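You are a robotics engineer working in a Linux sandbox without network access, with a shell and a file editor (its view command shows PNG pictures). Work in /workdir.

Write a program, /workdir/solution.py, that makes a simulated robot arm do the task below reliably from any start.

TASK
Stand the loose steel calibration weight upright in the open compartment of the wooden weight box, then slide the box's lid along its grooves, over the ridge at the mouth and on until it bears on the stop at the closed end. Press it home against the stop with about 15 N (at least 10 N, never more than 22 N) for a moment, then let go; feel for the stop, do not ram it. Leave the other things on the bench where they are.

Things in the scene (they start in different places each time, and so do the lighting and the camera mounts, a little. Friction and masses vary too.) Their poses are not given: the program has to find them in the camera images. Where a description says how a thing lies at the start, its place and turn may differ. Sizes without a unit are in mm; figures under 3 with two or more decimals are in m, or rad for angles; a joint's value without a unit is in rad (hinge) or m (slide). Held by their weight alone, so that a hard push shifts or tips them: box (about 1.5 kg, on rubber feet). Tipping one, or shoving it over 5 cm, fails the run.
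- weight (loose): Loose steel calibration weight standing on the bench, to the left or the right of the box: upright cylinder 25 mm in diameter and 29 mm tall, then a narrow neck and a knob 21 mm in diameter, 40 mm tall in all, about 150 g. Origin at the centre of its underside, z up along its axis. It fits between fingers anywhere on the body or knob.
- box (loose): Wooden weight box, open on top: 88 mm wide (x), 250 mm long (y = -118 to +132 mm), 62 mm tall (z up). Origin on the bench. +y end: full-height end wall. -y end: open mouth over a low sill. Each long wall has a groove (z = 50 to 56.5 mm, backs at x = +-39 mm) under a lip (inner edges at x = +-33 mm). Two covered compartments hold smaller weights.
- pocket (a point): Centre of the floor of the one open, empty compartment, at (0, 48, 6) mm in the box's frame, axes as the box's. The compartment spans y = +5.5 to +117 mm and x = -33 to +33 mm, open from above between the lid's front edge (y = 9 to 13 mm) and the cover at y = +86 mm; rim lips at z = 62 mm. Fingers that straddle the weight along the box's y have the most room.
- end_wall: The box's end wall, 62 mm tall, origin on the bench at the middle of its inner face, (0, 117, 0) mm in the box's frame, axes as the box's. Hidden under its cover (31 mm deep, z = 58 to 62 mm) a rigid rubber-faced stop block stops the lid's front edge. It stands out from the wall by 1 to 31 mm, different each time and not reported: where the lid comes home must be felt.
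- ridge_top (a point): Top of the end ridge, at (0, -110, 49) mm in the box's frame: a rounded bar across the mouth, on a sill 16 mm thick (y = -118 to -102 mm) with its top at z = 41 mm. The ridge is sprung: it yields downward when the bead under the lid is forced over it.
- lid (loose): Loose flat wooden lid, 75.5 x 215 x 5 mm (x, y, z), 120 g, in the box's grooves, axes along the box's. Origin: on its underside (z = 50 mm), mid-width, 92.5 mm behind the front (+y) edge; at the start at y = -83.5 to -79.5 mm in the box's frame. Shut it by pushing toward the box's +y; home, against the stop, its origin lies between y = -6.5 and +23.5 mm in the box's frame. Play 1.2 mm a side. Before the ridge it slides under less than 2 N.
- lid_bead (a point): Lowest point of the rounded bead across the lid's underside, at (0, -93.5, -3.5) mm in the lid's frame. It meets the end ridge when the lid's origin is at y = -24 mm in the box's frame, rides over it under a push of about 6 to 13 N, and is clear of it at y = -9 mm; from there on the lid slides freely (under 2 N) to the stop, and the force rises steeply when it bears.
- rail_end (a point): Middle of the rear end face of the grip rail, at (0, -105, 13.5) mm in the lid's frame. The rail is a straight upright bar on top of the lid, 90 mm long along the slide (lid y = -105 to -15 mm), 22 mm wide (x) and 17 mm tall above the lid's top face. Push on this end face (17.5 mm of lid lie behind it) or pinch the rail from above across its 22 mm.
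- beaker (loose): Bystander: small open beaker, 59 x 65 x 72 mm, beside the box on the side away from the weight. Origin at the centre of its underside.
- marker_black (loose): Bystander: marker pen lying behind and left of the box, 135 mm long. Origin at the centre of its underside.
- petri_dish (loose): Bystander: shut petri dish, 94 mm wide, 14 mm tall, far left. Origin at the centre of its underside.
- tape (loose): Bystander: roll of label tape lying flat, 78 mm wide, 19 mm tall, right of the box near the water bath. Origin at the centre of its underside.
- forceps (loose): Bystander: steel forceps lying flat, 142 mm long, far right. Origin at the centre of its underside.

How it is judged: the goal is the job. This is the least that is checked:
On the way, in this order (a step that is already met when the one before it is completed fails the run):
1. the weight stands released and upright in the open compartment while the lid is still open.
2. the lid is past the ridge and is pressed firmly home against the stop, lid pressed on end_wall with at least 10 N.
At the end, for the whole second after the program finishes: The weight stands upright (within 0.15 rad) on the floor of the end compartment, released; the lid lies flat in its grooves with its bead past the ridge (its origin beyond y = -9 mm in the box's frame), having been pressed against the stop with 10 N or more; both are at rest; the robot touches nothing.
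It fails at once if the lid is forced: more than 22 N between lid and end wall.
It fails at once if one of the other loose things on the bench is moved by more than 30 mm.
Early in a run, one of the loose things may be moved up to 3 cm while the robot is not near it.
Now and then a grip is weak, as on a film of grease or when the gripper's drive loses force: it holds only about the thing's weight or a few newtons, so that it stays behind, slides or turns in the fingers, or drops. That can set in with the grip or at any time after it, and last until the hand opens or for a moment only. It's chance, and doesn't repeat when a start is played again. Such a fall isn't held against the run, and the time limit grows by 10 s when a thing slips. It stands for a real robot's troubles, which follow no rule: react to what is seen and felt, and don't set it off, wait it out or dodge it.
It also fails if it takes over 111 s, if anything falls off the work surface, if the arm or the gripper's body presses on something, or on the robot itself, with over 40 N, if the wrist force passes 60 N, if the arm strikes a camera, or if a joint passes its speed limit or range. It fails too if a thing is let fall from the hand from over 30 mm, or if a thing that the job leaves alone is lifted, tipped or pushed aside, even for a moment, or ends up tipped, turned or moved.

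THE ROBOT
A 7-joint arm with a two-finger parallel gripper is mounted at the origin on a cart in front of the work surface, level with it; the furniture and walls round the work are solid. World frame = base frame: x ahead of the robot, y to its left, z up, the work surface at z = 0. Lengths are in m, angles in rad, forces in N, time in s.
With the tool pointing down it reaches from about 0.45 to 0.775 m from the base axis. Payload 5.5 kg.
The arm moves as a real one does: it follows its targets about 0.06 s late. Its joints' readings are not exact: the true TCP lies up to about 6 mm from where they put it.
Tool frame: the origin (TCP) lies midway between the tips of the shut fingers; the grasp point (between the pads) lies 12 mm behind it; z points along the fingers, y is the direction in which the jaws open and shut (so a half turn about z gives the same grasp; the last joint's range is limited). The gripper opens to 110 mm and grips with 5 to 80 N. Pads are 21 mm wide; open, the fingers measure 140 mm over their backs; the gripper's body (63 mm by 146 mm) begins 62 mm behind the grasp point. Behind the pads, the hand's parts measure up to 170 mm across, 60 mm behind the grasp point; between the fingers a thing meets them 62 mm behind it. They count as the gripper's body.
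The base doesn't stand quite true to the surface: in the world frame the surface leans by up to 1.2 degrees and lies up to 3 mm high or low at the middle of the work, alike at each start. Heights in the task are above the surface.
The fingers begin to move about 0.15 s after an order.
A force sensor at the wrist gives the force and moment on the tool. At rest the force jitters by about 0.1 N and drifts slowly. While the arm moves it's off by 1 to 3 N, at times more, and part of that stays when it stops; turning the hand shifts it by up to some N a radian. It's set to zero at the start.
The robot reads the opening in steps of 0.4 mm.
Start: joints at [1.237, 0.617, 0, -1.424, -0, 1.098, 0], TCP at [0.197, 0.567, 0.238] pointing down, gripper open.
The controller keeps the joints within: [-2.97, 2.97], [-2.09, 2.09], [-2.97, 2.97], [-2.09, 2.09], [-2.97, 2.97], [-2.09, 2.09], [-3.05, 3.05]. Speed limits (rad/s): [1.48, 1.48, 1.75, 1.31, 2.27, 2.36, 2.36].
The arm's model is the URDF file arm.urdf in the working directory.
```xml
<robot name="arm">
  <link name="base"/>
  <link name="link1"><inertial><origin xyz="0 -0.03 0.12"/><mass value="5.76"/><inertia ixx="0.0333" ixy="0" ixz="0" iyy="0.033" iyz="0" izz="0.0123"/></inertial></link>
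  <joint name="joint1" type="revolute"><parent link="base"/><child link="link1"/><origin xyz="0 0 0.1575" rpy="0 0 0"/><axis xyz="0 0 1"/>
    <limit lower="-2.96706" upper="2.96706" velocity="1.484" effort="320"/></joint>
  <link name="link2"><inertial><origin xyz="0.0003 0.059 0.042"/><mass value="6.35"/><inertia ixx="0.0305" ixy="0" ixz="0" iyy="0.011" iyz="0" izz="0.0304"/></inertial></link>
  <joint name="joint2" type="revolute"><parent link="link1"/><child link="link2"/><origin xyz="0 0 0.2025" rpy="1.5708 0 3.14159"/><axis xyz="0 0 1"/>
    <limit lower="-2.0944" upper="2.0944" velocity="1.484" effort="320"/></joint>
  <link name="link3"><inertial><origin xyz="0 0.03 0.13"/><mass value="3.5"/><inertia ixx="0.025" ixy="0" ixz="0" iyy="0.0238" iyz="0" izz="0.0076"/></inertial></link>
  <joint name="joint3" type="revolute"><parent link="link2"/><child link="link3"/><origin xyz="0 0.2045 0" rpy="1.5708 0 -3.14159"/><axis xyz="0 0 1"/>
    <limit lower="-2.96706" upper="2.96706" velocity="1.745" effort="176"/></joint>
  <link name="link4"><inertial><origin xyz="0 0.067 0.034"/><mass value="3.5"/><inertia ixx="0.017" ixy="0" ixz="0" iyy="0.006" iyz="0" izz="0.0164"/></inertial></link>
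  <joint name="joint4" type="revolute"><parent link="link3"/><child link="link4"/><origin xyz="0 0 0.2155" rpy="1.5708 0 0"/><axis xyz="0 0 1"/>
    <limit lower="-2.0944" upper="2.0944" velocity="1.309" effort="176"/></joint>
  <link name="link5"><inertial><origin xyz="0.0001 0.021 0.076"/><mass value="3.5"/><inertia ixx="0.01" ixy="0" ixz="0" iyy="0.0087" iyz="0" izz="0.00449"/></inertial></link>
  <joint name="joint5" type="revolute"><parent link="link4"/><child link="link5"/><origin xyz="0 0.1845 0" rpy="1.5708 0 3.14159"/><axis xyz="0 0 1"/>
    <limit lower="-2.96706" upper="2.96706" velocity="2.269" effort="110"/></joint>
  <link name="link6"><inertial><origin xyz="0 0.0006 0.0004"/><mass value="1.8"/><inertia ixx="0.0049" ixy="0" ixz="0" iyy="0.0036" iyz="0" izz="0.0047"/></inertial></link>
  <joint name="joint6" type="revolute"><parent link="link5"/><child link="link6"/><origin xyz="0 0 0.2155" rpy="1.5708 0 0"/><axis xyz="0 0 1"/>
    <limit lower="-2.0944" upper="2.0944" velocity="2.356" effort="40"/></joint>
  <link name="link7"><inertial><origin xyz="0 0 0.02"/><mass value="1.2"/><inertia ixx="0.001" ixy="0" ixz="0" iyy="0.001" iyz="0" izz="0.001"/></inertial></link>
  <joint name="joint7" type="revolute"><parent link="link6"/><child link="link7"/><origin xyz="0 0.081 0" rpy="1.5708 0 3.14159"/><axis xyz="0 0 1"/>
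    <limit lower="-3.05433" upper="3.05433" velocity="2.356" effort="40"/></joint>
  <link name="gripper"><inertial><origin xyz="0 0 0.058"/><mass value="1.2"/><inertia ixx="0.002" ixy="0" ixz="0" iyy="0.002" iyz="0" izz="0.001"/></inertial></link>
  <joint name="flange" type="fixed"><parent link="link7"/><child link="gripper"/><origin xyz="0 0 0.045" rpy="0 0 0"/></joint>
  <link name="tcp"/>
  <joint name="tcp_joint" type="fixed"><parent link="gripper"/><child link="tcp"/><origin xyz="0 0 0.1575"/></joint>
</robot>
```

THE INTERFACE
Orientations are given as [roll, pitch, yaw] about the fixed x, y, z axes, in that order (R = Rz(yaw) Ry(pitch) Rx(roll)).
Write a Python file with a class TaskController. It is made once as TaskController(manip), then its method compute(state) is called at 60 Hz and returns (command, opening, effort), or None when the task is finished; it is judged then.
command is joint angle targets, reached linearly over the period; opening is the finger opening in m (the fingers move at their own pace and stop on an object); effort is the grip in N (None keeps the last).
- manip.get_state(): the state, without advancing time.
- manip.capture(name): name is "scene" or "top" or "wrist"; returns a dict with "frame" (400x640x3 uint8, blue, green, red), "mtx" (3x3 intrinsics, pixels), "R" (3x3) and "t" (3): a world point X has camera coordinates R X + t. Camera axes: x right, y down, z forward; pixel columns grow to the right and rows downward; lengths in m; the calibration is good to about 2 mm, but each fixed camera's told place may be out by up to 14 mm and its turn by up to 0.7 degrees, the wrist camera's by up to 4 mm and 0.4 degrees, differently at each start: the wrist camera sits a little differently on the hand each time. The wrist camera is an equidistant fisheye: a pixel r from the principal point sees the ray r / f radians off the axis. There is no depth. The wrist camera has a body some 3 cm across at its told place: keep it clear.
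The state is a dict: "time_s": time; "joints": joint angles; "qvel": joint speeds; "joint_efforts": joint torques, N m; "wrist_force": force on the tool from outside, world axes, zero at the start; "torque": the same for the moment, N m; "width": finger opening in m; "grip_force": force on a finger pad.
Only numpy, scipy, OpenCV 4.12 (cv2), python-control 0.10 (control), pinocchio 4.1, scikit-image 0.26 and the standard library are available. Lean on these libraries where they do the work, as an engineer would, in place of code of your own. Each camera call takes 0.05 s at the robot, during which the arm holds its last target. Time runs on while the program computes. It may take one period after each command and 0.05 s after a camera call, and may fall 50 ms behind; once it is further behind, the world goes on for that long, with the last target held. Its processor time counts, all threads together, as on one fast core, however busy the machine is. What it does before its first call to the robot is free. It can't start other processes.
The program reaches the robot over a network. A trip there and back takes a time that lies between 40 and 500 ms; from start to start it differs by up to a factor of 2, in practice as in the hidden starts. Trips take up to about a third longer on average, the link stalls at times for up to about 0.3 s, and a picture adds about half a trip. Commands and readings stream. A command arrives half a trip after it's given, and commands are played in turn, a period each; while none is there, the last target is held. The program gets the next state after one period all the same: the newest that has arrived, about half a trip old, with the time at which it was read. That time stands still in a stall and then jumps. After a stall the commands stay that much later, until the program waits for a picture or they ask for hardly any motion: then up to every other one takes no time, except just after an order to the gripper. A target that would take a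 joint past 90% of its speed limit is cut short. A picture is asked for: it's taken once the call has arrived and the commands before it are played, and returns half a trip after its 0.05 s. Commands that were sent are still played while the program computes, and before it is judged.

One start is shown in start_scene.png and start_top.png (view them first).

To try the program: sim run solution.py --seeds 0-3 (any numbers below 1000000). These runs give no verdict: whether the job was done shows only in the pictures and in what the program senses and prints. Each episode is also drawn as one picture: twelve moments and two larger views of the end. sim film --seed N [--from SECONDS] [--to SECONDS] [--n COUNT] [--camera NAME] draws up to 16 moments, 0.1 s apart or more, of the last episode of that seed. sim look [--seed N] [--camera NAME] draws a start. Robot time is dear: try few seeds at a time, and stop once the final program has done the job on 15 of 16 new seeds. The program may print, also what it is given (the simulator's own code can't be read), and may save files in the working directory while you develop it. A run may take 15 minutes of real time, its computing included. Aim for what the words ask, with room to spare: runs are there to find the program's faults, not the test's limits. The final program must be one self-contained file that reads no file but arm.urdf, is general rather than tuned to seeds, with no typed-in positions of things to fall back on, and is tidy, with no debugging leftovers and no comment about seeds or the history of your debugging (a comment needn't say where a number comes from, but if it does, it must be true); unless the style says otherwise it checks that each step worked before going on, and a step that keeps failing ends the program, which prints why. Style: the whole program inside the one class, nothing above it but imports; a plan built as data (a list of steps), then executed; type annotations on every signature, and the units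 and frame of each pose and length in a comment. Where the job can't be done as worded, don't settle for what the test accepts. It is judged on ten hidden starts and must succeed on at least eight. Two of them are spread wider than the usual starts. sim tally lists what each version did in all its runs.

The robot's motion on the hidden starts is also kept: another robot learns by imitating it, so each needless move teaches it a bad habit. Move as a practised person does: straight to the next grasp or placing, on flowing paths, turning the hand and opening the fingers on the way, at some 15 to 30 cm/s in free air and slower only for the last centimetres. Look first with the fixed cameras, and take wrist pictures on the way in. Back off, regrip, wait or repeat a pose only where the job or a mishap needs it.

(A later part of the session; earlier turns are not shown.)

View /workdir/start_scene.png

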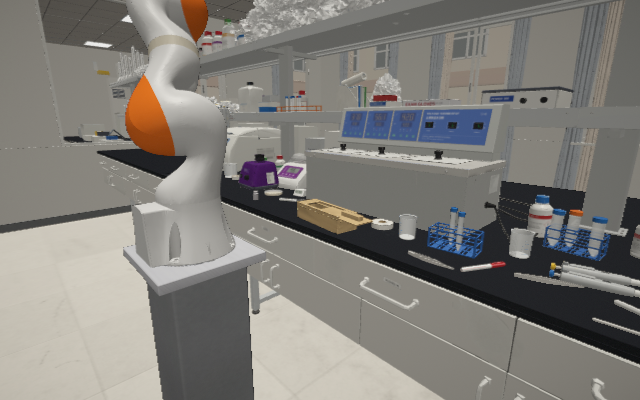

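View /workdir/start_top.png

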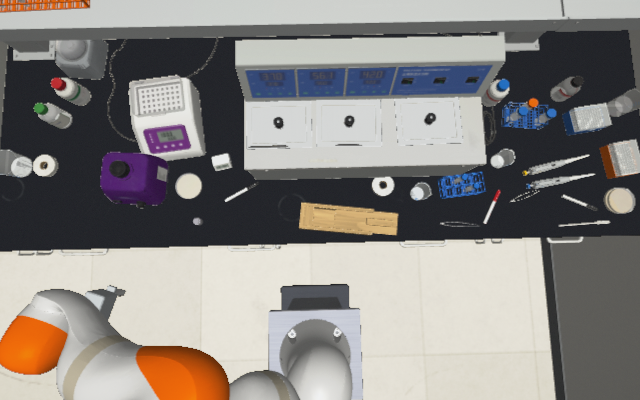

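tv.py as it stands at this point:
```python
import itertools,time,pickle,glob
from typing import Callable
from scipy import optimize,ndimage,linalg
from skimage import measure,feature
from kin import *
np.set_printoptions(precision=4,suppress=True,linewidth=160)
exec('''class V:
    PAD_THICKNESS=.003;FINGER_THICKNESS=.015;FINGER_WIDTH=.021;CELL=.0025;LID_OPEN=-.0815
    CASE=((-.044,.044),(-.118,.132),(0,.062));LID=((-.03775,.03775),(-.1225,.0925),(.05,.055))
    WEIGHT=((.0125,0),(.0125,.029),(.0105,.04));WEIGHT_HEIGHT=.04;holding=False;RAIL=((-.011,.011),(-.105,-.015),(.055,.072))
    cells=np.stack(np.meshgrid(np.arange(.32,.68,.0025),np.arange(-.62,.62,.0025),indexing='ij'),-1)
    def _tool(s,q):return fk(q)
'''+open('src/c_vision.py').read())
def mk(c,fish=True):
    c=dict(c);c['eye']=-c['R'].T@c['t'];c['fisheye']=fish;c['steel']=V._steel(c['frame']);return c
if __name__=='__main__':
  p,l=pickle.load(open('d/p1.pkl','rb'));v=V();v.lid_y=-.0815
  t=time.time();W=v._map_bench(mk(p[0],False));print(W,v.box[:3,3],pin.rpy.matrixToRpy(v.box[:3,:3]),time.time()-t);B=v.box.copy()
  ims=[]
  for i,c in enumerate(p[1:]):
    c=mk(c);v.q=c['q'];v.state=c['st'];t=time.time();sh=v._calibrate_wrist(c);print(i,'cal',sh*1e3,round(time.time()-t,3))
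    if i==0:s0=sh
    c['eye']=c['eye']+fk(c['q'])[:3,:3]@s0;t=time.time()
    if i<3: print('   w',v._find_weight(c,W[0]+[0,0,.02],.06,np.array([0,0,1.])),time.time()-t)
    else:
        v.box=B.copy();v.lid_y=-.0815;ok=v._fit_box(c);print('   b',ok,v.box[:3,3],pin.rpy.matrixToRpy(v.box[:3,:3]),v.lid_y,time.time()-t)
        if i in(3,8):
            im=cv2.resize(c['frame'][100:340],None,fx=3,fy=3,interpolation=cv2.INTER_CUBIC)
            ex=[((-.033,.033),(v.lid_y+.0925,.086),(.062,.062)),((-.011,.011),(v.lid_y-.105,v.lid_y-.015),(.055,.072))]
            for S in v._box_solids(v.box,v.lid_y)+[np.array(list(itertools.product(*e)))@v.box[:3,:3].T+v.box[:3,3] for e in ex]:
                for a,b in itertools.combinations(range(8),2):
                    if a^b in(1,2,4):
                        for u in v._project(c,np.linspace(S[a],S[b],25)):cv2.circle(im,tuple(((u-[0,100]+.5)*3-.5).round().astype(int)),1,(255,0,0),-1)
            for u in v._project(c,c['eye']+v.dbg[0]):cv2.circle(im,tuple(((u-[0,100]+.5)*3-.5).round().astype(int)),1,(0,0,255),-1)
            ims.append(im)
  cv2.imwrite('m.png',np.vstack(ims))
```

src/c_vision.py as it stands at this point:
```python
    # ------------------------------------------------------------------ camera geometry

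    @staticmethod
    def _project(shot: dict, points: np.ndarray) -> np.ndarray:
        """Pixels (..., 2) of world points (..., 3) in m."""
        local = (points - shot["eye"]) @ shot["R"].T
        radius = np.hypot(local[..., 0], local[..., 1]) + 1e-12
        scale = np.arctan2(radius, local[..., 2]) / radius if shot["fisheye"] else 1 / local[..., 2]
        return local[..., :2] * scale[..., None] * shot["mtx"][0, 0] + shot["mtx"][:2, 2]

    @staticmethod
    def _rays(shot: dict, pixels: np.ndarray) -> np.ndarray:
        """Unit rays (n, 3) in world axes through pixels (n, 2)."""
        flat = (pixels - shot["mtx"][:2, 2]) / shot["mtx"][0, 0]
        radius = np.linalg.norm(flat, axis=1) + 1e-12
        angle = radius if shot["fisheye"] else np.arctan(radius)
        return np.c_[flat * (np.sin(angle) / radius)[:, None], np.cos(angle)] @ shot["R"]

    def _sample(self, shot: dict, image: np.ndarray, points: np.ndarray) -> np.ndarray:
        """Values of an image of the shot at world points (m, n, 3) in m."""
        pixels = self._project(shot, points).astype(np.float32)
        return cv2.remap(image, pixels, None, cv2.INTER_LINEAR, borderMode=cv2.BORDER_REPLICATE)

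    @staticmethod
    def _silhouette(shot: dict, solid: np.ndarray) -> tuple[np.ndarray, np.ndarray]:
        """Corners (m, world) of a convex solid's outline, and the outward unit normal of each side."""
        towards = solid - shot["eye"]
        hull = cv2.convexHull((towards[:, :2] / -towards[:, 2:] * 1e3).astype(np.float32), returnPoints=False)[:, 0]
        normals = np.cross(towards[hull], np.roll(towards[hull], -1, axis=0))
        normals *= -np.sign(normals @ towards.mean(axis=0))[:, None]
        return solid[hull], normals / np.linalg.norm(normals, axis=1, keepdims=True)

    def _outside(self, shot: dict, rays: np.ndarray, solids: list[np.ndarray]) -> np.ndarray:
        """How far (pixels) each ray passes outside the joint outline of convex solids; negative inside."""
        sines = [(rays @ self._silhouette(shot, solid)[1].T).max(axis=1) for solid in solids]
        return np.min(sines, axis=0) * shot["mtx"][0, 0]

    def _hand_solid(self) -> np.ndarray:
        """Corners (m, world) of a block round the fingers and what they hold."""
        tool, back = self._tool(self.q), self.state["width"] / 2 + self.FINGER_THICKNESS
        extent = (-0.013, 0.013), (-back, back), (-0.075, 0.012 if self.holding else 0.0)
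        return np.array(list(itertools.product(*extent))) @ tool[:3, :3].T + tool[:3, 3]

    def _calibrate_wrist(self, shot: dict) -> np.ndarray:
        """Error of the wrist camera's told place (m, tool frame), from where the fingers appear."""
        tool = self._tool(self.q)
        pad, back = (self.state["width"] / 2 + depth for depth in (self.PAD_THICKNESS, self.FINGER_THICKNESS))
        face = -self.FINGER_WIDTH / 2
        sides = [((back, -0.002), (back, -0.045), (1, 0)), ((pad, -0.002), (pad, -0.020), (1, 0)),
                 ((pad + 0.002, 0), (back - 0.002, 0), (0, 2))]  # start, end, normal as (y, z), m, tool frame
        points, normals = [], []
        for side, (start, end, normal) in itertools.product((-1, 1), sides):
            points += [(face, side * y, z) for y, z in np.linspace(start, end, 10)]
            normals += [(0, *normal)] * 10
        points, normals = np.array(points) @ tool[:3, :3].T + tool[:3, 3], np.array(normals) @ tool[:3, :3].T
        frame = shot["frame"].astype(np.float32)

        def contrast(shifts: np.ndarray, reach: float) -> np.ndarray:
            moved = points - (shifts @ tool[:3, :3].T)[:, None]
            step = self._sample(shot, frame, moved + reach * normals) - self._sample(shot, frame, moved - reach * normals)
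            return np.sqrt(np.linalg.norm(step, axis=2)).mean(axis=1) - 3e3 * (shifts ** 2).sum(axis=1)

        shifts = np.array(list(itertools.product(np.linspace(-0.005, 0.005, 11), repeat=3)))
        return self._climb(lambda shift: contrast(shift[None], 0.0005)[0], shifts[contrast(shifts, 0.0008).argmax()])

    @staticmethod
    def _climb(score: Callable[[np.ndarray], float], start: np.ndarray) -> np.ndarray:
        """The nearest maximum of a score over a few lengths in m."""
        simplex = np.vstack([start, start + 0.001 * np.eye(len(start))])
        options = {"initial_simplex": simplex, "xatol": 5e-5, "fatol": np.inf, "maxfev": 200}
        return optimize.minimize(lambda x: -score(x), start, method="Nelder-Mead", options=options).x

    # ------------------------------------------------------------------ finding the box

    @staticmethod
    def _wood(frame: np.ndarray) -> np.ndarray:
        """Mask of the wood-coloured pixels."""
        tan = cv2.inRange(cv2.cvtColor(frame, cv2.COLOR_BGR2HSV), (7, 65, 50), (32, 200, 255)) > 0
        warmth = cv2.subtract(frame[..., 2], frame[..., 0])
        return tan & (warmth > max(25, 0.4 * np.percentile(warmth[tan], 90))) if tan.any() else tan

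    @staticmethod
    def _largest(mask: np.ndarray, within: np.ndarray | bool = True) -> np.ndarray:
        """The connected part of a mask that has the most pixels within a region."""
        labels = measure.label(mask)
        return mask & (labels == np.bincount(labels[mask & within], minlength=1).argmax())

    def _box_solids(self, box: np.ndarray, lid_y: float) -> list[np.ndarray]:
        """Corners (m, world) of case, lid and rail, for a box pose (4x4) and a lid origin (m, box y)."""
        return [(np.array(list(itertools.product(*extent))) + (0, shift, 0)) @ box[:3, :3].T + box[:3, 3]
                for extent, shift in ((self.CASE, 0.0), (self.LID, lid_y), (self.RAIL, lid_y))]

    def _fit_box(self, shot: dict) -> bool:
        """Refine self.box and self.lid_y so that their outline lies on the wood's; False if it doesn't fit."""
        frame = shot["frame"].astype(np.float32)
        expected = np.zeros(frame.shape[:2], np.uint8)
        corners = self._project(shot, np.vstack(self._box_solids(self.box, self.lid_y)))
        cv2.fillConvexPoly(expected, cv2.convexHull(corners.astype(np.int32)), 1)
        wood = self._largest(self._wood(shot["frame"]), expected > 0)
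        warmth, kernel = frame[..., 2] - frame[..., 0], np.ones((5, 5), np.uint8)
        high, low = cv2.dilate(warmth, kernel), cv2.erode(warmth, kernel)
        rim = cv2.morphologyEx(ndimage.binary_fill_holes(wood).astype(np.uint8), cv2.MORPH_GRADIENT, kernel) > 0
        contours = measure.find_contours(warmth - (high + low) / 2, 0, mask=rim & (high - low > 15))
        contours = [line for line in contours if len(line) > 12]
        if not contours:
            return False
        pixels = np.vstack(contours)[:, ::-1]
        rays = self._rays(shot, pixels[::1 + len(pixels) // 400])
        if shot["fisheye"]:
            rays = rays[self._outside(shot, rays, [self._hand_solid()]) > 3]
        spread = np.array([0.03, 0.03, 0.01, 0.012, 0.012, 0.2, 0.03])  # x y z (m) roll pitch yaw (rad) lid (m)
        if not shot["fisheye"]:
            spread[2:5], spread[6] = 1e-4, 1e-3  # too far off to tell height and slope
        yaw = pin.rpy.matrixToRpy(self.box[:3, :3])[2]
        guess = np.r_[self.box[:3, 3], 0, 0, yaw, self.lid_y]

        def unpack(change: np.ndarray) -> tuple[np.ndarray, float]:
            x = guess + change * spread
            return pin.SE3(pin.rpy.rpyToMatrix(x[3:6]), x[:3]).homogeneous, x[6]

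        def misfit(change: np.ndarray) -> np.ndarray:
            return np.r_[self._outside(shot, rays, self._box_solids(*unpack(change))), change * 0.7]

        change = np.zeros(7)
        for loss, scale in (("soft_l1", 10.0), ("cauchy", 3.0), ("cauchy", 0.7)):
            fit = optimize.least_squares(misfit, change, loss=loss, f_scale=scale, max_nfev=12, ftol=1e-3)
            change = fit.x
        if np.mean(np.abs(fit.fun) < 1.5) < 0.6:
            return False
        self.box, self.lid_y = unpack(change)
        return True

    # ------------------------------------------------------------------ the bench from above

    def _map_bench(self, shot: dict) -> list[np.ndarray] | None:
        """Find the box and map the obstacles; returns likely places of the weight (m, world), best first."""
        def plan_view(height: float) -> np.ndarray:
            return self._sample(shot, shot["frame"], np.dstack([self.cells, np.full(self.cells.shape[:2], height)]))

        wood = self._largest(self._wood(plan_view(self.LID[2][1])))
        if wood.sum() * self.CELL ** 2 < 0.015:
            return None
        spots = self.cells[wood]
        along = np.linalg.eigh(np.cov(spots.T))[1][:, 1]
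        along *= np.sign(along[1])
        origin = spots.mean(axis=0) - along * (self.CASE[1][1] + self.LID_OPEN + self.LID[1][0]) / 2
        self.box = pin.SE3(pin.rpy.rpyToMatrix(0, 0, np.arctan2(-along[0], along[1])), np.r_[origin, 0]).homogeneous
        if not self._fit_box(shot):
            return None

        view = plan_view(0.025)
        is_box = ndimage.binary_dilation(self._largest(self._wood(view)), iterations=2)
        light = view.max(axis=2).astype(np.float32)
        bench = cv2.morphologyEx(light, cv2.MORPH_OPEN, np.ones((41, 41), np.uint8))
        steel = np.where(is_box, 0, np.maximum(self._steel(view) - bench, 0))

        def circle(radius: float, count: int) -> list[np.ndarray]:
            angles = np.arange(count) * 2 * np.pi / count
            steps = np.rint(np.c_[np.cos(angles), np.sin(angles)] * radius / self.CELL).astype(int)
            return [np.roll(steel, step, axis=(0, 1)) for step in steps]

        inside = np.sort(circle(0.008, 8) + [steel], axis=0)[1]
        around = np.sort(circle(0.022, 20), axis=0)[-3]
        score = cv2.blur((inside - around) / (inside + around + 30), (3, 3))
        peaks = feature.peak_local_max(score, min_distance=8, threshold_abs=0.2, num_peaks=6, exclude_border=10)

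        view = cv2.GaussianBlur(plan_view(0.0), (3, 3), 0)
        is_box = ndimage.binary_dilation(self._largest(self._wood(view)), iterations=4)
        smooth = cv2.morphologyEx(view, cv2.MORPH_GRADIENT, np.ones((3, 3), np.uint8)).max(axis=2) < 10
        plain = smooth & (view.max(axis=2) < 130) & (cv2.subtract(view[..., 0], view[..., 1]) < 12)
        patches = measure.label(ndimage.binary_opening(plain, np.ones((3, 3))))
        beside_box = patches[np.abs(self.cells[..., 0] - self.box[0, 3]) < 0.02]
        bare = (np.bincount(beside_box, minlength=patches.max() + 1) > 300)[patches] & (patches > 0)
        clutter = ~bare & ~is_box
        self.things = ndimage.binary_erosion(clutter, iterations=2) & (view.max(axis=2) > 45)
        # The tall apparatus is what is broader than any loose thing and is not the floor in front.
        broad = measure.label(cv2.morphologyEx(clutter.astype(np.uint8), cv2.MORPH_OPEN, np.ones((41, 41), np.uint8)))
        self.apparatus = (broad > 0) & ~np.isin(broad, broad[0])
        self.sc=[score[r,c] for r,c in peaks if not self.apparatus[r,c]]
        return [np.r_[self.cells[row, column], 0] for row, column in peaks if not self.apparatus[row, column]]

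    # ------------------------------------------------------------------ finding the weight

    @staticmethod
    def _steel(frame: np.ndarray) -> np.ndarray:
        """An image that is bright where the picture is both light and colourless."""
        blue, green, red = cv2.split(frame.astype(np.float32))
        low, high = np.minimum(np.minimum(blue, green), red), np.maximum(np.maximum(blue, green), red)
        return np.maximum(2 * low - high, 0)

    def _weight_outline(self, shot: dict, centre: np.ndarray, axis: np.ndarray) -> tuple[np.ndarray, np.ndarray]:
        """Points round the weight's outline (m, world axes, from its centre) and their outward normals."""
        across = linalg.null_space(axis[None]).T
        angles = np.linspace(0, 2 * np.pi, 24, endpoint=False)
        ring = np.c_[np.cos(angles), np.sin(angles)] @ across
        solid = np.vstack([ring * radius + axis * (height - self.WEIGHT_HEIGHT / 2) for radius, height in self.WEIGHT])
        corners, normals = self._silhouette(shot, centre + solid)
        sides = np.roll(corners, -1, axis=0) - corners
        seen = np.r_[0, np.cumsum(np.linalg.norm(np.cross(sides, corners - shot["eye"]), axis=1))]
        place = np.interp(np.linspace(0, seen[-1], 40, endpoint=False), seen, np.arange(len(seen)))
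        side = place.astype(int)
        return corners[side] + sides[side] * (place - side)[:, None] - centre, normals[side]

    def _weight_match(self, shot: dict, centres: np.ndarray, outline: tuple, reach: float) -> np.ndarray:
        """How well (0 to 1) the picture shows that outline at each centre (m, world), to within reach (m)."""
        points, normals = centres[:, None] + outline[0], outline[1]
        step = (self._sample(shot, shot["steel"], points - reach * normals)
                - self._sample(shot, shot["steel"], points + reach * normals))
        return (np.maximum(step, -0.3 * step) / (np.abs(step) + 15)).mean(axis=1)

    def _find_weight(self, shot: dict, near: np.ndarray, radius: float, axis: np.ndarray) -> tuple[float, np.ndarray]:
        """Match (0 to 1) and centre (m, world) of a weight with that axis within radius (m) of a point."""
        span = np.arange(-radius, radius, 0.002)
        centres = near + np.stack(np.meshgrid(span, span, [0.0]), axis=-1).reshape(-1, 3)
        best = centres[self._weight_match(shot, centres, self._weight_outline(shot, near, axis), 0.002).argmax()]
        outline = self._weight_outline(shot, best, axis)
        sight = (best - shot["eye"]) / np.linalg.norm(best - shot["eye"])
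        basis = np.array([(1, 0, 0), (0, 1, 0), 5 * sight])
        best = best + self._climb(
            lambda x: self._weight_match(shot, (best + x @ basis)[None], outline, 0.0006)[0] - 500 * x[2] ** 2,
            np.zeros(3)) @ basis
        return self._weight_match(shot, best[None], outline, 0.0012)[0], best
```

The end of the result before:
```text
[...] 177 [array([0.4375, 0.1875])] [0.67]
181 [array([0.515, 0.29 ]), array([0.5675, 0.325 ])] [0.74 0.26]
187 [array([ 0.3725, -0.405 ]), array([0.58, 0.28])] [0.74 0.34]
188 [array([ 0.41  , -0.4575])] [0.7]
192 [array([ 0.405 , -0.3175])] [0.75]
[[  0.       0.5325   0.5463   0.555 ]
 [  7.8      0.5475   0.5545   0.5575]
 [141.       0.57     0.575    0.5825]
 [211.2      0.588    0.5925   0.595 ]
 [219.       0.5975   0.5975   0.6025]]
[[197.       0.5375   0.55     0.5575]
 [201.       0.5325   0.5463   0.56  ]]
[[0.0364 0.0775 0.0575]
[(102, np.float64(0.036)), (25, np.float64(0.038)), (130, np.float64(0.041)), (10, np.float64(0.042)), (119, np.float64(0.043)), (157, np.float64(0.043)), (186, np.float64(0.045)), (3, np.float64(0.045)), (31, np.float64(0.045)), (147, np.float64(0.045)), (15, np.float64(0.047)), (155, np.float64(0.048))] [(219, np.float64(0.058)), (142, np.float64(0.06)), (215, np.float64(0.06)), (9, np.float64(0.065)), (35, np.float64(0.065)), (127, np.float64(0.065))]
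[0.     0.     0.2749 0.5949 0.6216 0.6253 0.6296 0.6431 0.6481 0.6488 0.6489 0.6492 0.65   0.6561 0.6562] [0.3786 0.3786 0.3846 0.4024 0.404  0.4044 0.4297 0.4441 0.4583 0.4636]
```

```bash
cd /workdir; python - <<'E'
s=open('src/c_vision.py').read()
s=s.replace("        self.sc=[score[r,c] for r,c in peaks if not self.apparatus[r,c]]\n","")
a=s.index("        self.things = ");b=s.index("    # ------------------------------------------------------------------ finding the weight")
s=s[:a]+'''        # The tall apparatus is whatever is broader than any loose thing and is not the floor in front.
        broad = measure.label(cv2.morphologyEx(clutter.astype(np.uint8), cv2.MORPH_OPEN, np.ones((41, 41), np.uint8)))
        apparatus = (broad > 0) & ~np.isin(broad, broad[0])
        places = [np.r_[self.cells[row, column], 0] for row, column in peaks if not apparatus[row, column]]
        things = ndimage.binary_erosion(clutter, iterations=2)
        for place in places[:1]:
            things &= np.linalg.norm(self.cells - place[:2], axis=2) > 0.024
        for name, mask in (("things", things), ("apparatus", apparatus)):
            self.gaps[name] = (ndimage.distance_transform_edt(~mask) - ndimage.distance_transform_edt(mask)) * self.CELL
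        return places

'''+s[b:]
s=s.replace("threshold_abs=0.2","threshold_abs=0.5")
open('src/c_vision.py','w').write(s)
E
cat > src/a_head.py <<'E'
import itertools
from typing import Any, Callable, Generator

import cv2
import numpy as np
import pinocchio as pin
from scipy import linalg, ndimage, optimize
from skimage import feature, measure


class TaskController:
    """Stands the calibration weight in the weight box, slides the lid shut and presses it home.

    A hand pose is [x, y, z, yaw, lean]: the TCP in m in the world frame; the heading of the tool's x axis in rad,
    not wrapped; and the lean in rad of the hand about the jaws' axis, positive towards its camera. The hand works
    with its camera on the robot's side, away from the apparatus that stands behind the box.
    """

    Step = Generator[None, None, str | None]  # yields once a period; returns what went wrong, or None
    Leg = tuple[np.ndarray, float]  # a hand pose and the speed towards it, m/s

    RATE = 60  # Hz
    TRIES = 4  # failures of one step that end the program

    # The box: (min, max) along x, y and z in m in the box's frame; for lid and rail, y is from the lid's origin.
    CASE = ((-0.044, 0.044), (-0.118, 0.132), (0.0, 0.062))
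    LID = ((-0.03775, 0.03775), (-0.1225, 0.0925), (0.050, 0.055))
    RAIL = ((-0.011, 0.011), (-0.105, -0.015), (0.055, 0.072))
    POCKET = ((-0.033, 0.033), (0.0055, 0.086), (0.006, 0.062))  # the part of the compartment not under the cover
    # Places of the lid's origin, m along the box's y.
    LID_OPEN, RIDGE_START, RIDGE_END, HOME_FIRST, HOME_LAST = -0.0815, -0.024, -0.009, -0.0065, 0.0235

    # The weight: (radius, height) of its rims in m, in its own frame.
    WEIGHT = ((0.0125, 0.0), (0.0125, 0.029), (0.0105, 0.040))
    WEIGHT_HEIGHT = 0.040  # m

    # The hand and arm, lengths in m.
    FINGER_THICKNESS, FINGER_WIDTH, PAD_THICKNESS = 0.015, 0.021, 0.003
    WRIST_HEIGHT = 0.2835  # from the TCP back to the centre of the wrist
    WRIST_REACH = 0.42  # least distance from the base axis to the wrist that keeps the elbow in range
    LOOK_OPENING, GRASP_OPENING, RELEASE_OPENING = 0.080, 0.038, 0.033
    GRIP = 30.0  # N

    # Heights of the TCP, m above the surface.
    LOOK_HEIGHT, CARRY_HEIGHT, CLEAR_HEIGHT, PUSH_HEIGHT, GRASP_HEIGHT = 0.125, 0.112, 0.092, 0.061, 0.009

    FAST, NEAR, SLOW = 0.28, 0.14, 0.05  # m/s: in free air, near things, for the last centimetre
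    TURN_SPEED = 1.2  # rad/s, of yaw
    PRESS = 15.0  # N
    CELL = 0.0025  # m, side of a cell of the bench map
    UP = np.array([0.0, 0.0, 1.0])

    def __init__(self, manip: Any) -> None:
        self.manip = manip
        self.model = pin.buildModelFromUrdf("arm.urdf")
        self.data = self.model.createData()
        self.tcp = self.model.getFrameId("tcp")
        # Centres of the map's cells, m in the world frame: the strip of bench the arm can work on.
        self.cells = np.stack(np.meshgrid(np.arange(0.32, 0.68, self.CELL), np.arange(-0.62, 0.62, self.CELL),
                                          indexing="ij"), axis=-1)
        self.gaps: dict[str, np.ndarray] = {}  # per cell, m to the nearest of a kind of obstacle; negative inside
        self.map_shift = np.zeros(2)  # m, world: where the wrist camera saw a thing, less where the map has it
        self.eye_shift: np.ndarray | None = None  # m, tool frame: true less told place of the wrist camera
        self.box = np.eye(4)  # pose of the box in the world frame, m
        self.lid_y = self.LID_OPEN  # the lid's origin, m along the box's y
        self.leads: list[np.ndarray] = []  # places to look for the weight, m, world frame
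        self.weight: np.ndarray | None = None  # centre of the weight where last seen, m, world frame
        self.holding = False
        self.turn = 0.0  # rad, 0 or a full turn: which way round the wrist brings its camera to the robot's side
        self.rest_force = np.zeros(3)  # N, world axes: the sensor's reading with the hand touching nothing
        self.state = manip.get_state()
        self.q = np.array(self.state["joints"])  # joint targets, rad
        tool = self._tool(self.q)
        self.pose = np.r_[tool[:3, 3], np.arctan2(tool[1, 0], tool[0, 0]) % (2 * np.pi), 0.0]  # the target hand pose
        self.opening = self.LOOK_OPENING  # m

        def always() -> bool:
            return True

        def unplaced() -> bool:
            return not self._weight_is_placed()

        self.plan = [  # name, action, whether it is needed, the step to go back to if it fails
            ("survey the bench", self._survey, always, "survey the bench"),
            ("sight the weight", self._sight_weight, always, "sight the weight"),
            ("uncover the weight", self._uncover_weight, self._lid_hides_weight, "sight the weight"),
            ("grasp the weight", self._grasp_weight, unplaced, "sight the weight"),
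            ("reopen the lid", self._reopen_lid, self._lid_covers_pocket, "sight the weight"),
            ("carry the weight", self._carry_weight, unplaced, "sight the weight"),
            ("stand the weight", self._stand_weight, unplaced, "sight the weight"),
            ("slide the lid", self._slide_lid, always, "slide the lid"),
            ("press the lid home", self._press_lid, always, "slide the lid"),
            ("withdraw", self._withdraw, always, "withdraw"),
        ]
        self.run = self._execute()

    def compute(self, state: dict) -> tuple[np.ndarray, float, float] | None:
        self.state = state
        try:
            next(self.run)
        except StopIteration:
            return None
        return self.q, self.opening, self.GRIP

    def _execute(self) -> Step:
        """Works through the plan, going back when a step fails and giving up when one keeps failing."""
        names = [step[0] for step in self.plan]
        failures = dict.fromkeys(names, 0)
        index = 0
        while index < len(self.plan):
            name, action, needed, back_to = self.plan[index]
            fault = (yield from action()) if needed() else None
            if fault is None:
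                index += 1
                continue
            failures[name] += 1
            print(f"Could not {name}: {fault}.")
            if failures[name] == self.TRIES:
                print(f"Giving up: that step has failed {self.TRIES} times.")
                return fault
            index = names.index(back_to)
        return None

E
cat > src/b_steps.py <<'E'
    # ------------------------------------------------------------------ the steps

    def _survey(self) -> Step:
        """Finds the box, the weight and the obstacles from above."""
        places = self._map_bench(self._shoot("top"))
        if places is None:
            yield
            return "the top camera shows no box"
        self.leads = places + [self._overhang()]
        sites = (self.leads[0], self._pocket(), self._on_box(0, self.lid_y + self.LID[1][0], 0))
        self.turn = min((2 * np.pi, 0.0), key=lambda turn: sum(
            self._overturn(site, turn + self._box_yaw()) ** 2 for site in sites) - 0.01 * turn)
        return None

    def _sight_weight(self) -> Step:
        """Hovers over the likeliest place and finds the weight in the wrist picture."""
        lead = self.leads[0]
        self.holding, self.weight = False, None
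        pose = self._grasp_pose(lead)
        pose[:3] += (-0.015, 0, self.LOOK_HEIGHT - self.GRASP_HEIGHT)
        legs = self._rise(self.CLEAR_HEIGHT)
        yield from self._move(*legs, (pose, self.FAST), opening=self.LOOK_OPENING, open_after=len(legs))
        shot = self._shoot("wrist")
        first_look = not self.map_shift.any()
        if self._box_gap(lead[None, :2])[0] < 0.09:
            self._fit_box(shot)
        match, centre = self._find_weight(shot, lead + self.UP * self.WEIGHT_HEIGHT / 2, 0.07, self.UP)
        if match > 0.5:
            self.weight = centre
            self.leads[0] = centre - self.UP * self.WEIGHT_HEIGHT / 2
            if first_look:
                self.map_shift = (centre - lead)[:2]
        elif np.linalg.norm(lead - self._overhang()) > 0.06 or self._lid_covers_pocket():
            self.leads.append(self.leads.pop(0))
            return "it is not where it was expected"
        return None

    def _uncover_weight(self) -> Step:
        """Slides the lid up to the ridge, off a weight that stands under or hard by its overhang."""
        lead = self._overhang() if self.weight is None else self.leads[0]
        target = self.RIDGE_START - 0.003
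        yield from self._move(*self._legs_to_rail(), (self._push_pose(target), self.NEAR / 2),
                              (self._push_pose(target - 0.005), self.SLOW), opening=0.0)
        self.lid_y, self.leads[0] = target, lead
        return (yield from self._sight_weight())

    def _grasp_weight(self) -> Step:
        """Comes down round the weight and grips its body."""
        pose = self._grasp_pose(self.leads[0])
        above = self._raised(pose, self.CLEAR_HEIGHT - 0.015)
        yield from self._move((above, self.NEAR), (self._raised(pose, 0.012), self.NEAR), (pose, self.SLOW),
                              opening=self.GRASP_OPENING)
        self.opening = 0.0
        yield from self._wait(2.0, lambda: self.state["grip_force"] > self.GRIP / 2 or self._hand_is_empty())
        self.holding = abs(self.state["width"] - 2 * self.WEIGHT[0][0]) < 0.002
        if not self.holding:
            yield from self._let_go(self.GRASP_OPENING)
            return "the fingers did not close on its body"
        return None

    def _reopen_lid(self) -> Step:
        """With the weight in hand, pushes the lid back by the front of its rail."""
        height = self.PUSH_HEIGHT + self.GRASP_HEIGHT
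        start = self.lid_y + self.RAIL[1][1] + self.WEIGHT[0][0] + self.FINGER_THICKNESS + 0.008
        end = self.LID_OPEN + self.RAIL[1][1] + self.WEIGHT[0][0] + 0.004
        poses = [np.r_[self._on_box(0, y, z), self.turn + self._box_yaw(), self.pose[4]]
                 for y, z in ((start, self.CARRY_HEIGHT), (start, height), (end, height))]
        yield from self._move(*self._rise(self.CARRY_HEIGHT), (poses[0], self.FAST), (poses[1], self.NEAR),
                              (poses[2], self.NEAR / 2), until=self._hand_is_empty)
        if self._hand_is_empty():
            return (yield from self._lose_weight())
        self.lid_y = self.LID_OPEN
        return None

    def _carry_weight(self) -> Step:
        """Lifts the weight and brings it over the open compartment."""
        pose = self._raised(self._stand_pose(), self.CARRY_HEIGHT - self.GRASP_HEIGHT - self.POCKET[2][0])
        yield from self._move(*self._rise(self.CARRY_HEIGHT), (pose, self.FAST), until=self._hand_is_empty)
        if self._hand_is_empty():
            return (yield from self._lose_weight())
        return None

    def _stand_weight(self) -> Step:
        """Lowers the weight until it meets the compartment's floor, lets go, and looks at it on the way out."""
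        shot = self._shoot("wrist")
        if self._hand_is_empty():
            return (yield from self._lose_weight())
        if not self._fit_box(shot):
            return "the box is not in view"
        pose = self._raised(self._stand_pose(), self._sag(shot))
        yield from self._move((self._raised(pose, 0.075), self.NEAR), (self._raised(pose, 0.014), self.NEAR),
                              (self._raised(pose, 0.004), self.SLOW), until=self._hand_is_empty)
        force = yield from self._feel(-self.box[:3, 2], 5.0, 0.016)
        yield from self._let_go(self.RELEASE_OPENING)
        view = np.r_[self._on_box(0, 0, self.CLEAR_HEIGHT + 0.008), self.pose[3:]]
        yield from self._move(*self._rise(self.CLEAR_HEIGHT), (view, self.FAST), opening=0.0, open_after=1)
        shot = self._shoot("wrist")
        self._fit_box(shot)
        self.leads = [self._pocket()]
        match, self.weight = self._find_weight(shot, self._pocket() + self.UP * self.WEIGHT_HEIGHT / 2, 0.03, self.UP)
        if match < 0.5 or not self._weight_is_placed():
            return "it is not seen standing in the compartment"
        return None

    def _slide_lid(self) -> Step:
        """Pushes the rail's end with the shut fingers until the bead is over the ridge."""
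        yield from self._move(*self._legs_to_rail(), (self._push_pose(self.RIDGE_START - 0.004), self.NEAR / 1.5),
                              (self._push_pose(self.RIDGE_END - 0.002), self.SLOW / 2), opening=0.0)
        return None

    def _press_lid(self) -> Step:
        """Feels for the stop and holds the lid against it."""
        force = yield from self._feel(self.box[:3, 1], self.PRESS, self.HOME_LAST - self.RIDGE_END + 0.008)
        yield from self._wait(0.5)
        return None

    def _withdraw(self) -> Step:
        """Backs off the rail and lifts the hand clear."""
        back = self.pose - np.r_[0.012 * self.box[:3, 1], 0, 0]
        yield from self._move((self._raised(back, 0.003), self.SLOW), (self._raised(back, 0.06), self.NEAR))
        return None

    def _lose_weight(self) -> Step:
        """Notes where to look for a weight that has left the fingers."""
        self.holding = False
        yield
        return "it slipped from the fingers"

    # ------------------------------------------------------------------ the state of the job

    def _hand_is_empty(self) -> bool:
        return self.state["width"] < 0.017

    def _weight_is_placed(self) -> bool:
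        if self.weight is None or self.holding:
            return False
        local = self._in_box(self.weight)
        return all(low < value < high for value, (low, high) in zip(local, self.POCKET))

    def _lid_hides_weight(self) -> bool:
        """Whether the weight is out of sight under the lid, or the lid leaves the fingers no room beside it."""
        if self.weight is None:
            return True
        if self._lid_covers_pocket() or self._in_box(self.weight)[1] > self.CASE[1][0]:
            return False
        pose = self._grasp_pose(self.leads[0])
        fingers = self._footprint(pose, self.FINGER_WIDTH / 2, self.GRASP_OPENING / 2 + self.FINGER_THICKNESS, 0.0)
        return min(self._box_gap(fingers).min(), self._box_gap(self.weight[None, :2])[0] - self.WEIGHT[0][0]) < 0.003

    def _lid_covers_pocket(self) -> bool:
        return self.lid_y > self.LID_OPEN + 0.012

    def _box_yaw(self) -> float:
        """Heading of the box's x axis in the world frame, rad."""
        return float(np.arctan2(self.box[1, 0], self.box[0, 0]))

    def _on_box(self, x: float, y: float, z: float) -> np.ndarray:
        """A point of the box's frame in the world frame, m."""
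        return (self.box @ (x, y, z, 1))[:3]

    def _in_box(self, points: np.ndarray) -> np.ndarray:
        """World points in the box's frame, m."""
        return (points - self.box[:3, 3]) @ self.box[:3, :3]

    def _pocket(self) -> np.ndarray:
        """The compartment's floor midway between the open lid's front edge and the cover, m, world frame."""
        edge = np.clip(self.lid_y, self.LID_OPEN - 0.005, self.LID_OPEN + 0.012) + self.LID[1][1]
        return self._on_box(0, (edge + self.POCKET[1][1]) / 2, self.POCKET[2][0])

    def _overhang(self) -> np.ndarray:
        """The bench under the rear of the open lid, which the top camera cannot see, m, world frame."""
        return self._on_box(0, self.LID_OPEN + self.RAIL[1][0], 0)

    # ------------------------------------------------------------------ choosing hand poses

    def _footprint(self, poses: np.ndarray, half_x: float, half_y: float, height: float,
                   round_: bool = False) -> np.ndarray:
        """Plan view (m, world) of a section of the hand, height above the TCP and half_x by half_y (m, tool frame)."""
        angles = np.arange(24) * np.pi / 12
        rim = np.c_[np.cos(angles), np.sin(angles)]
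        rim = (rim if round_ else rim / np.abs(rim).max(axis=1, keepdims=True)) * (half_x, half_y)
        yaw, lean = poses[..., 3:4], poses[..., 4:5]
        turned = (rim[:, 0] * np.cos(lean) - height * np.sin(lean) + 1j * rim[:, 1]) * np.exp(1j * yaw)
        return poses[..., None, :2] + np.stack([turned.real, turned.imag], axis=-1)

    def _box_gap(self, points: np.ndarray) -> np.ndarray:
        """Distance in plan view from world points (..., 2) to the box with its lid, m; negative inside."""
        local = (points - self.box[:2, 3]) @ self.box[:2, :2]
        gaps = []
        for extent, shift in ((self.CASE, 0.0), (self.LID, self.lid_y)):
            beyond = np.abs(local - np.mean(extent[:2], axis=1) - (0, shift)) - np.ptp(extent[:2], axis=1) / 2
            gaps.append(np.linalg.norm(np.maximum(beyond, 0), axis=-1) + np.minimum(beyond.max(axis=-1), 0))
        return np.minimum(*gaps)

    def _crowding(self, kind: str, points: np.ndarray, margin: float) -> np.ndarray:
        """Cost of footprints (..., n, 2; m, world) coming nearer than margin (m) to mapped obstacles of a kind.

        The map's shift may be the top camera's error or a move of the weight alone, so both readings count.
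        """
        cost = 0.0
        for shift, share in ((self.map_shift, 0.7), (0.0, 0.3)):
            cells = np.moveaxis((points - shift - self.cells[0, 0]) / self.CELL, -1, 0)
            gap = ndimage.map_coordinates(self.gaps[kind], cells, order=1, mode="nearest").min(axis=-1)
            cost = cost + share * (np.maximum(margin - gap, 0) / 0.005) ** 2
        return cost

    def _overturn(self, place: np.ndarray, yaw: np.ndarray | float) -> np.ndarray:
        """How far (rad, signed, smooth) the last joint would pass its comfortable range with the elbow upright."""
        angle = np.arctan2(place[..., 1], place[..., 0]) + np.pi - yaw
        return np.sign(angle) * np.logaddexp(0, 10 * (np.abs(angle) - 2.85)) / 10

    def _postures(self, place: np.ndarray, turns: np.ndarray, lean: float) -> tuple[np.ndarray, np.ndarray]:
        """Hand poses at a place (m, world), turned from the box's heading (rad), and what each costs.

        The cost counts nearness to the apparatus, joints near their limits and straying from the lean (rad).
        """
        grid = np.array(list(itertools.product(turns, lean + np.arange(-0.3, 0.31, 0.03))))
        poses = np.c_[np.tile(place, (len(grid), 1)), self.turn + self._box_yaw() + grid[:, 0], grid[:, 1]]
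        cost = grid[:, 0] ** 2 + 30 * (grid[:, 1] - lean) ** 2 + 1e3 * np.maximum(np.abs(grid[:, 1]) - 0.25, 0)
        cost += 100 * np.maximum(np.abs(self._overturn(place, poses[:, 3])) - 0.7, 0)
        wrist = self._footprint(poses, 0.0, 0.0, self.WRIST_HEIGHT)[:, 0]
        cost += 2e4 * np.maximum(self.WRIST_REACH - np.linalg.norm(wrist, axis=1), 0)
        camera = poses - np.c_[0.079 * np.cos(poses[:, 3]), 0.079 * np.sin(poses[:, 3]), np.zeros((len(poses), 3))]
        for section in (self._footprint(poses, 0.032, 0.073, 0.074),  # the gripper's body
                        self._footprint(camera, 0.02, 0.03, 0.138),
                        self._footprint(poses, 0.05, 0.05, 0.165, True),  # the flange
                        self._footprint(poses, 0.065, 0.065, 0.215, True)):  # the wrist
            cost += self._crowding("apparatus", section, 0.012)
        return poses, cost

    def _grasp_pose(self, foot: np.ndarray) -> np.ndarray:
        """The hand pose with most room round a weight whose underside is at foot (m, world)."""
        poses, cost = self._postures(foot + self.UP * self.GRASP_HEIGHT, np.radians(np.arange(-110, 111, 5)), 0.0)
        fingers = self._footprint(poses, self.FINGER_WIDTH / 2, self.GRASP_OPENING / 2 + self.FINGER_THICKNESS, 0.0)
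        cost += 2 * self._crowding("things", fingers, 0.008)
        if self._box_gap(foot[None, :2])[0] > 0:
            cost += 3 * (np.maximum(0.008 - self._box_gap(fingers).min(axis=1), 0) / 0.004) ** 2
        return poses[cost.argmin()]

    def _stand_pose(self) -> np.ndarray:
        """The hand pose that stands the held weight in the compartment, jaws along the box."""
        poses, cost = self._postures(self._pocket() + self.UP * self.GRASP_HEIGHT, np.zeros(1), self.pose[4])
        return poses[cost.argmin()]

    def _push_pose(self, lid_y: float) -> np.ndarray:
        """The hand pose in which the back of the shut fingers has the lid's origin at lid_y (m along the box's y)."""
        def place(y: float) -> np.ndarray:
            return self._on_box(0, y + self.RAIL[1][0] - self.FINGER_THICKNESS, self.PUSH_HEIGHT)

        ends = [self._postures(place(y), np.zeros(1), 0.0) for y in (self.LID_OPEN - 0.01, self.HOME_LAST)]
        return np.r_[place(lid_y), ends[0][0][(ends[0][1] + ends[1][1]).argmin(), 3:]]

    def _legs_to_rail(self) -> list[Leg]:
        """The way over the rail and down behind its end."""
        behind = self._push_pose(self.lid_y - 0.012)
        return [*self._rise(self.CLEAR_HEIGHT),
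                (self._raised(self._push_pose(self.lid_y - 0.016), self.CLEAR_HEIGHT - self.PUSH_HEIGHT), self.FAST),
                (behind, self.NEAR / 1.5), (self._push_pose(self.lid_y + 0.002), self.SLOW)]

    def _rise(self, height: float) -> list[Leg]:
        """The leg straight up to a height (m above the surface), or none if the hand is about there already."""
        rise = height - self._in_box(self.pose[:3])[2]
        return [(self._raised(self.pose, rise), self.NEAR * 1.3)] if rise > 0.01 else []

    @staticmethod
    def _raised(pose: np.ndarray, rise: float) -> np.ndarray:
        """A hand pose moved up by rise, m."""
        return pose + (0, 0, rise, 0, 0)

    # ------------------------------------------------------------------ moving and sensing

    def _tool(self, joints: np.ndarray) -> np.ndarray:
        """Pose (4x4, m) of the tool in the world frame."""
        pin.framesForwardKinematics(self.model, self.data, np.asarray(joints))
        return self.data.oMf[self.tcp].homogeneous.copy()

    def _go(self, pose: np.ndarray) -> Step:
        """Makes a nearby hand pose the target, over several periods if a joint would be too fast."""
        q, free = self.q.copy(), [0, 1, 3, 4, 5, 6]
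        q[2] = -self._overturn(pose[:3], pose[3]) / 0.85  # swinging the elbow out keeps the last joint in range
        rotation = pin.rpy.rpyToMatrix(np.pi, -pose[4], pose[3])
        for _ in range(10):
            tool = self._tool(q)
            error = np.r_[pose[:3] - tool[:3, 3], pin.log3(rotation @ tool[:3, :3].T)]
            if np.abs(error).max() < 1e-6:
                break
            jacobian = pin.computeFrameJacobian(self.model, self.data, q, self.tcp, pin.LOCAL_WORLD_ALIGNED)
            q[free] += np.linalg.lstsq(jacobian[:, free], error, rcond=1e-3)[0]
        q = np.clip(q, self.model.lowerPositionLimit + 0.01, self.model.upperPositionLimit - 0.01)
        periods = int(np.max(np.abs(q - self.q) / self.model.velocityLimit) * self.RATE / 0.85) + 1
        self.pose = pose
        for self.q in np.linspace(self.q, q, periods + 1)[1:]:
            yield

    def _move(self, *legs: Leg, opening: float | None = None, open_after: int = 0,
              until: Callable[[], bool] | None = None) -> Step:
        """Runs through the legs in one flowing move, setting the opening (m) once open_after of them are done.

        The move brakes to a halt early if until() comes true.
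        """
        path, marks = [self.pose], [0]
        for pose, speed in legs:
            change = pose - path[-1]
            seconds = max(np.linalg.norm(change[:3]) / speed, abs(change[3]) / self.TURN_SPEED, abs(change[4]) / 0.6)
            path += list(np.linspace(path[-1], pose, int(seconds * self.RATE) + 2)[1:])
            marks.append(len(path))
        path = np.array(path)
        wrist = self._footprint(path, 0.0, 0.0, self.WRIST_HEIGHT)[:, 0]
        reach = np.linalg.norm(wrist, axis=1, keepdims=True)
        path[:, :2] += wrist / reach * np.maximum(self.WRIST_REACH - reach, 0)
        window = np.hanning(25) / np.hanning(25).sum()
        recent = np.tile(self.pose, (len(window), 1))
        last = len(path) - 1
        for tick in itertools.count():
            if opening is not None and tick == marks[open_after]:
                self.opening = opening
            if until is not None and tick < last and until():
                last = tick
            recent = np.vstack([recent[1:], path[min(tick, last)]])
            yield from self._go(window @ recent)
            if tick >= last + len(window) - 2:
                return None

    def _wait(self, seconds: float, until: Callable[[], bool] | None = None) -> Step:
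        """Holds still for a time in s, or until a condition comes true."""
        for _ in range(int(seconds * self.RATE)):
            yield
            if until is not None and until():
                break

    def _let_go(self, opening: float) -> Step:
        """Opens the fingers to an opening in m and waits until they are off the weight."""
        self.opening, self.holding = opening, False
        yield from self._wait(2.0, lambda: self.state["width"] > self.RELEASE_OPENING - 0.005)

    def _feel(self, direction: np.ndarray, force: float, travel: float) -> Generator[None, None, float]:
        for _ in range(int(travel / 0.002 * self.RATE)):
            yield from self._go(self.pose + np.r_[direction * 0.002 / self.RATE, 0, 0])
            felt = (self.rest_force - self.state["wrist_force"]) @ direction
            if _ > 40 and felt > force * 0.6:
                break
        yield from self._wait(0.7)
        return felt

    def _shoot(self, camera: str) -> dict:
        """Takes a picture; "eye" is the camera's place in m in the world frame, corrected for the wrist camera."""
        shot = dict(self.manip.capture(camera))
        self.state = self.manip.get_state()
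        self.rest_force = np.array(self.state["wrist_force"])
        shot.update(eye=-shot["R"].T @ shot["t"], fisheye=camera == "wrist", steel=self._steel(shot["frame"]))
        if shot["fisheye"]:
            if self.eye_shift is None:
                self.eye_shift = self._calibrate_wrist(shot)
            shot["eye"] = shot["eye"] + self._tool(self.q)[:3, :3] @ self.eye_shift
        return shot

E
cat >> src/c_vision.py <<'E'

    def _sag(self, shot: dict) -> float:
        """How far (m) the held weight has slid down in the fingers."""
        sags = np.arange(-0.004, 0.03, 0.0005)
        centre = self.pose[:3] + self.UP * (self.WEIGHT_HEIGHT / 2 - self.GRASP_HEIGHT)
        matches = [self._weight_match(shot, place[None], self._weight_outline(shot, place, self.UP), 0.001)[0]
                   for place in centre - sags[:, None] * self.UP]
        return float(sags[np.argmax(matches)])
E
cat > src/z_dev.py <<'E'


import pickle, os, time, glob
_Base = TaskController
class TaskController(_Base):
    def __init__(s, m):
        super().__init__(m); s.L=[]; s.P=[]; s.cur=''
        def wrap(n,a):
            def g():
                s.cur=n; t=s.state['time_s']; r=yield from a(); s.T.append(f"{n.split()[0]} {s.state['time_s']-t:.1f}"); return r
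            return g
        s.T=[]; s.plan=[(n,wrap(n,a),c,b) for n,a,c,b in s.plan]
    def _shoot(s,c):
        r=super()._shoot(c); s.P.append({**{k:v for k,v in r.items() if k!='steel'},'st':dict(s.state),'q':s.q.copy(),'pose':s.pose.copy(),'step':s.cur,'box':s.box.copy(),'lid':s.lid_y,'holding':s.holding}); return r
    def _fit_box(s,shot):
        r=super()._fit_box(shot); print(' box',r,(s.box[:3,3]*1e3).round(1),pin.rpy.matrixToRpy(s.box[:3,:3]).round(3),round(s.lid_y*1e3,1)); return r
    def _find_weight(s,*a):
        r=super()._find_weight(*a)
        if r[0]>.35: print(' wt',round(float(r[0]),2),(r[1]*1e3).round(1),(s._in_box(r[1])*1e3).round(1),a[-1].round(2))
        return r
    def _calibrate_wrist(s,a):
        r=super()._calibrate_wrist(a); print(' cal',(r*1e3).round(1)); return r
    def _sag(s,a):
        r=super()._sag(a); print(' sag',round(r*1e3,1),'yaw,lean',s.pose[3:].round(2)); return r
    def _feel(s,d,*a,**k):
        n=len(s.L); r=yield from super()._feel(d,*a,**k); F=[(s.rest_force-l['st']['wrist_force'])@d for l in s.L[n:]]
        print(' feel',r,'max',round(max(F+[0]),1),'t',round(len(F)/60,1),'at',(s._in_box(s._tool(s.state['joints'])[:3,3])*1e3).round(1)); return r
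    def compute(s, st):
        try: r=super().compute(st)
        except Exception:
            import traceback; traceback.print_exc(); print(traceback.format_exc()); r=None
        s.L.append(dict(st=dict(st),pose=s.pose.copy(),q=s.q.copy(),op=s.opening,step=s.cur,box=s.box,rest=s.rest_force))
        if len(s.L)==1: s.fn=f"d/r{len(glob.glob('d/r*.pkl')):03d}.pkl"; open(s.fn,'wb').close(); print(s.fn)
        if r is None or st['wrist_force']@st['wrist_force']>18**2 and len(s.L)%20==0: pickle.dump((s.P,s.L),open(s.fn,'wb'))
        if r is None: print(', '.join(s.T))
        return r
E
cat > build.sh <<'E'
cat src/a_head.py src/b_steps.py src/c_vision.py > solution.py; cat solution.py src/z_dev.py > dev.py
E
sh build.sh; sim run dev.py --seeds 1
```

```text
seed 1: ran (32.07 s, 0.23 s of it while the program computed)
  peaks (forces smoothed over 0.04 s; joint_speed as a share of its limit): {'wrist_N': 18.44, 'joint_speed': 0.83}
  printed:
     box True [472.2  38.5  -0. ] [-0.    -0.     0.266] -81.1
    d/r000.pkl
     cal [-1.8 -1.8 -0.4]
     wt 0.8 [540.6 356.9  12.2] [149.5 289.3  12.2] [0. 0. 1.]
     box True [478.7  16.4  -1.2] [-0.019  0.009  0.267] -80.4
     sag -1.5 yaw,lean [ 0.27 -0.  ]
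     feel 3.236532757209502 max 20.4 t 2.4 at [ 0.  48.8 14.3]
     box True [478.4  16.9  -2. ] [-0.019  0.012  0.267] -80.6
     wt 0.77 [470.4  66.9  12.5] [ 5.4 50.  15.4] [0. 0. 1.]
     feel 9.233692650328758 max 14.0 t 11.2 at [   0.2 -111.1   61.2]
    survey 0.3, sight 4.2, grasp 2.3, carry 2.0, stand 5.9, slide 3.0, press 11.7, withdraw 1.1
seed 1 drawn, picture: /workdir/pics/film_3_1.png
1 run
```

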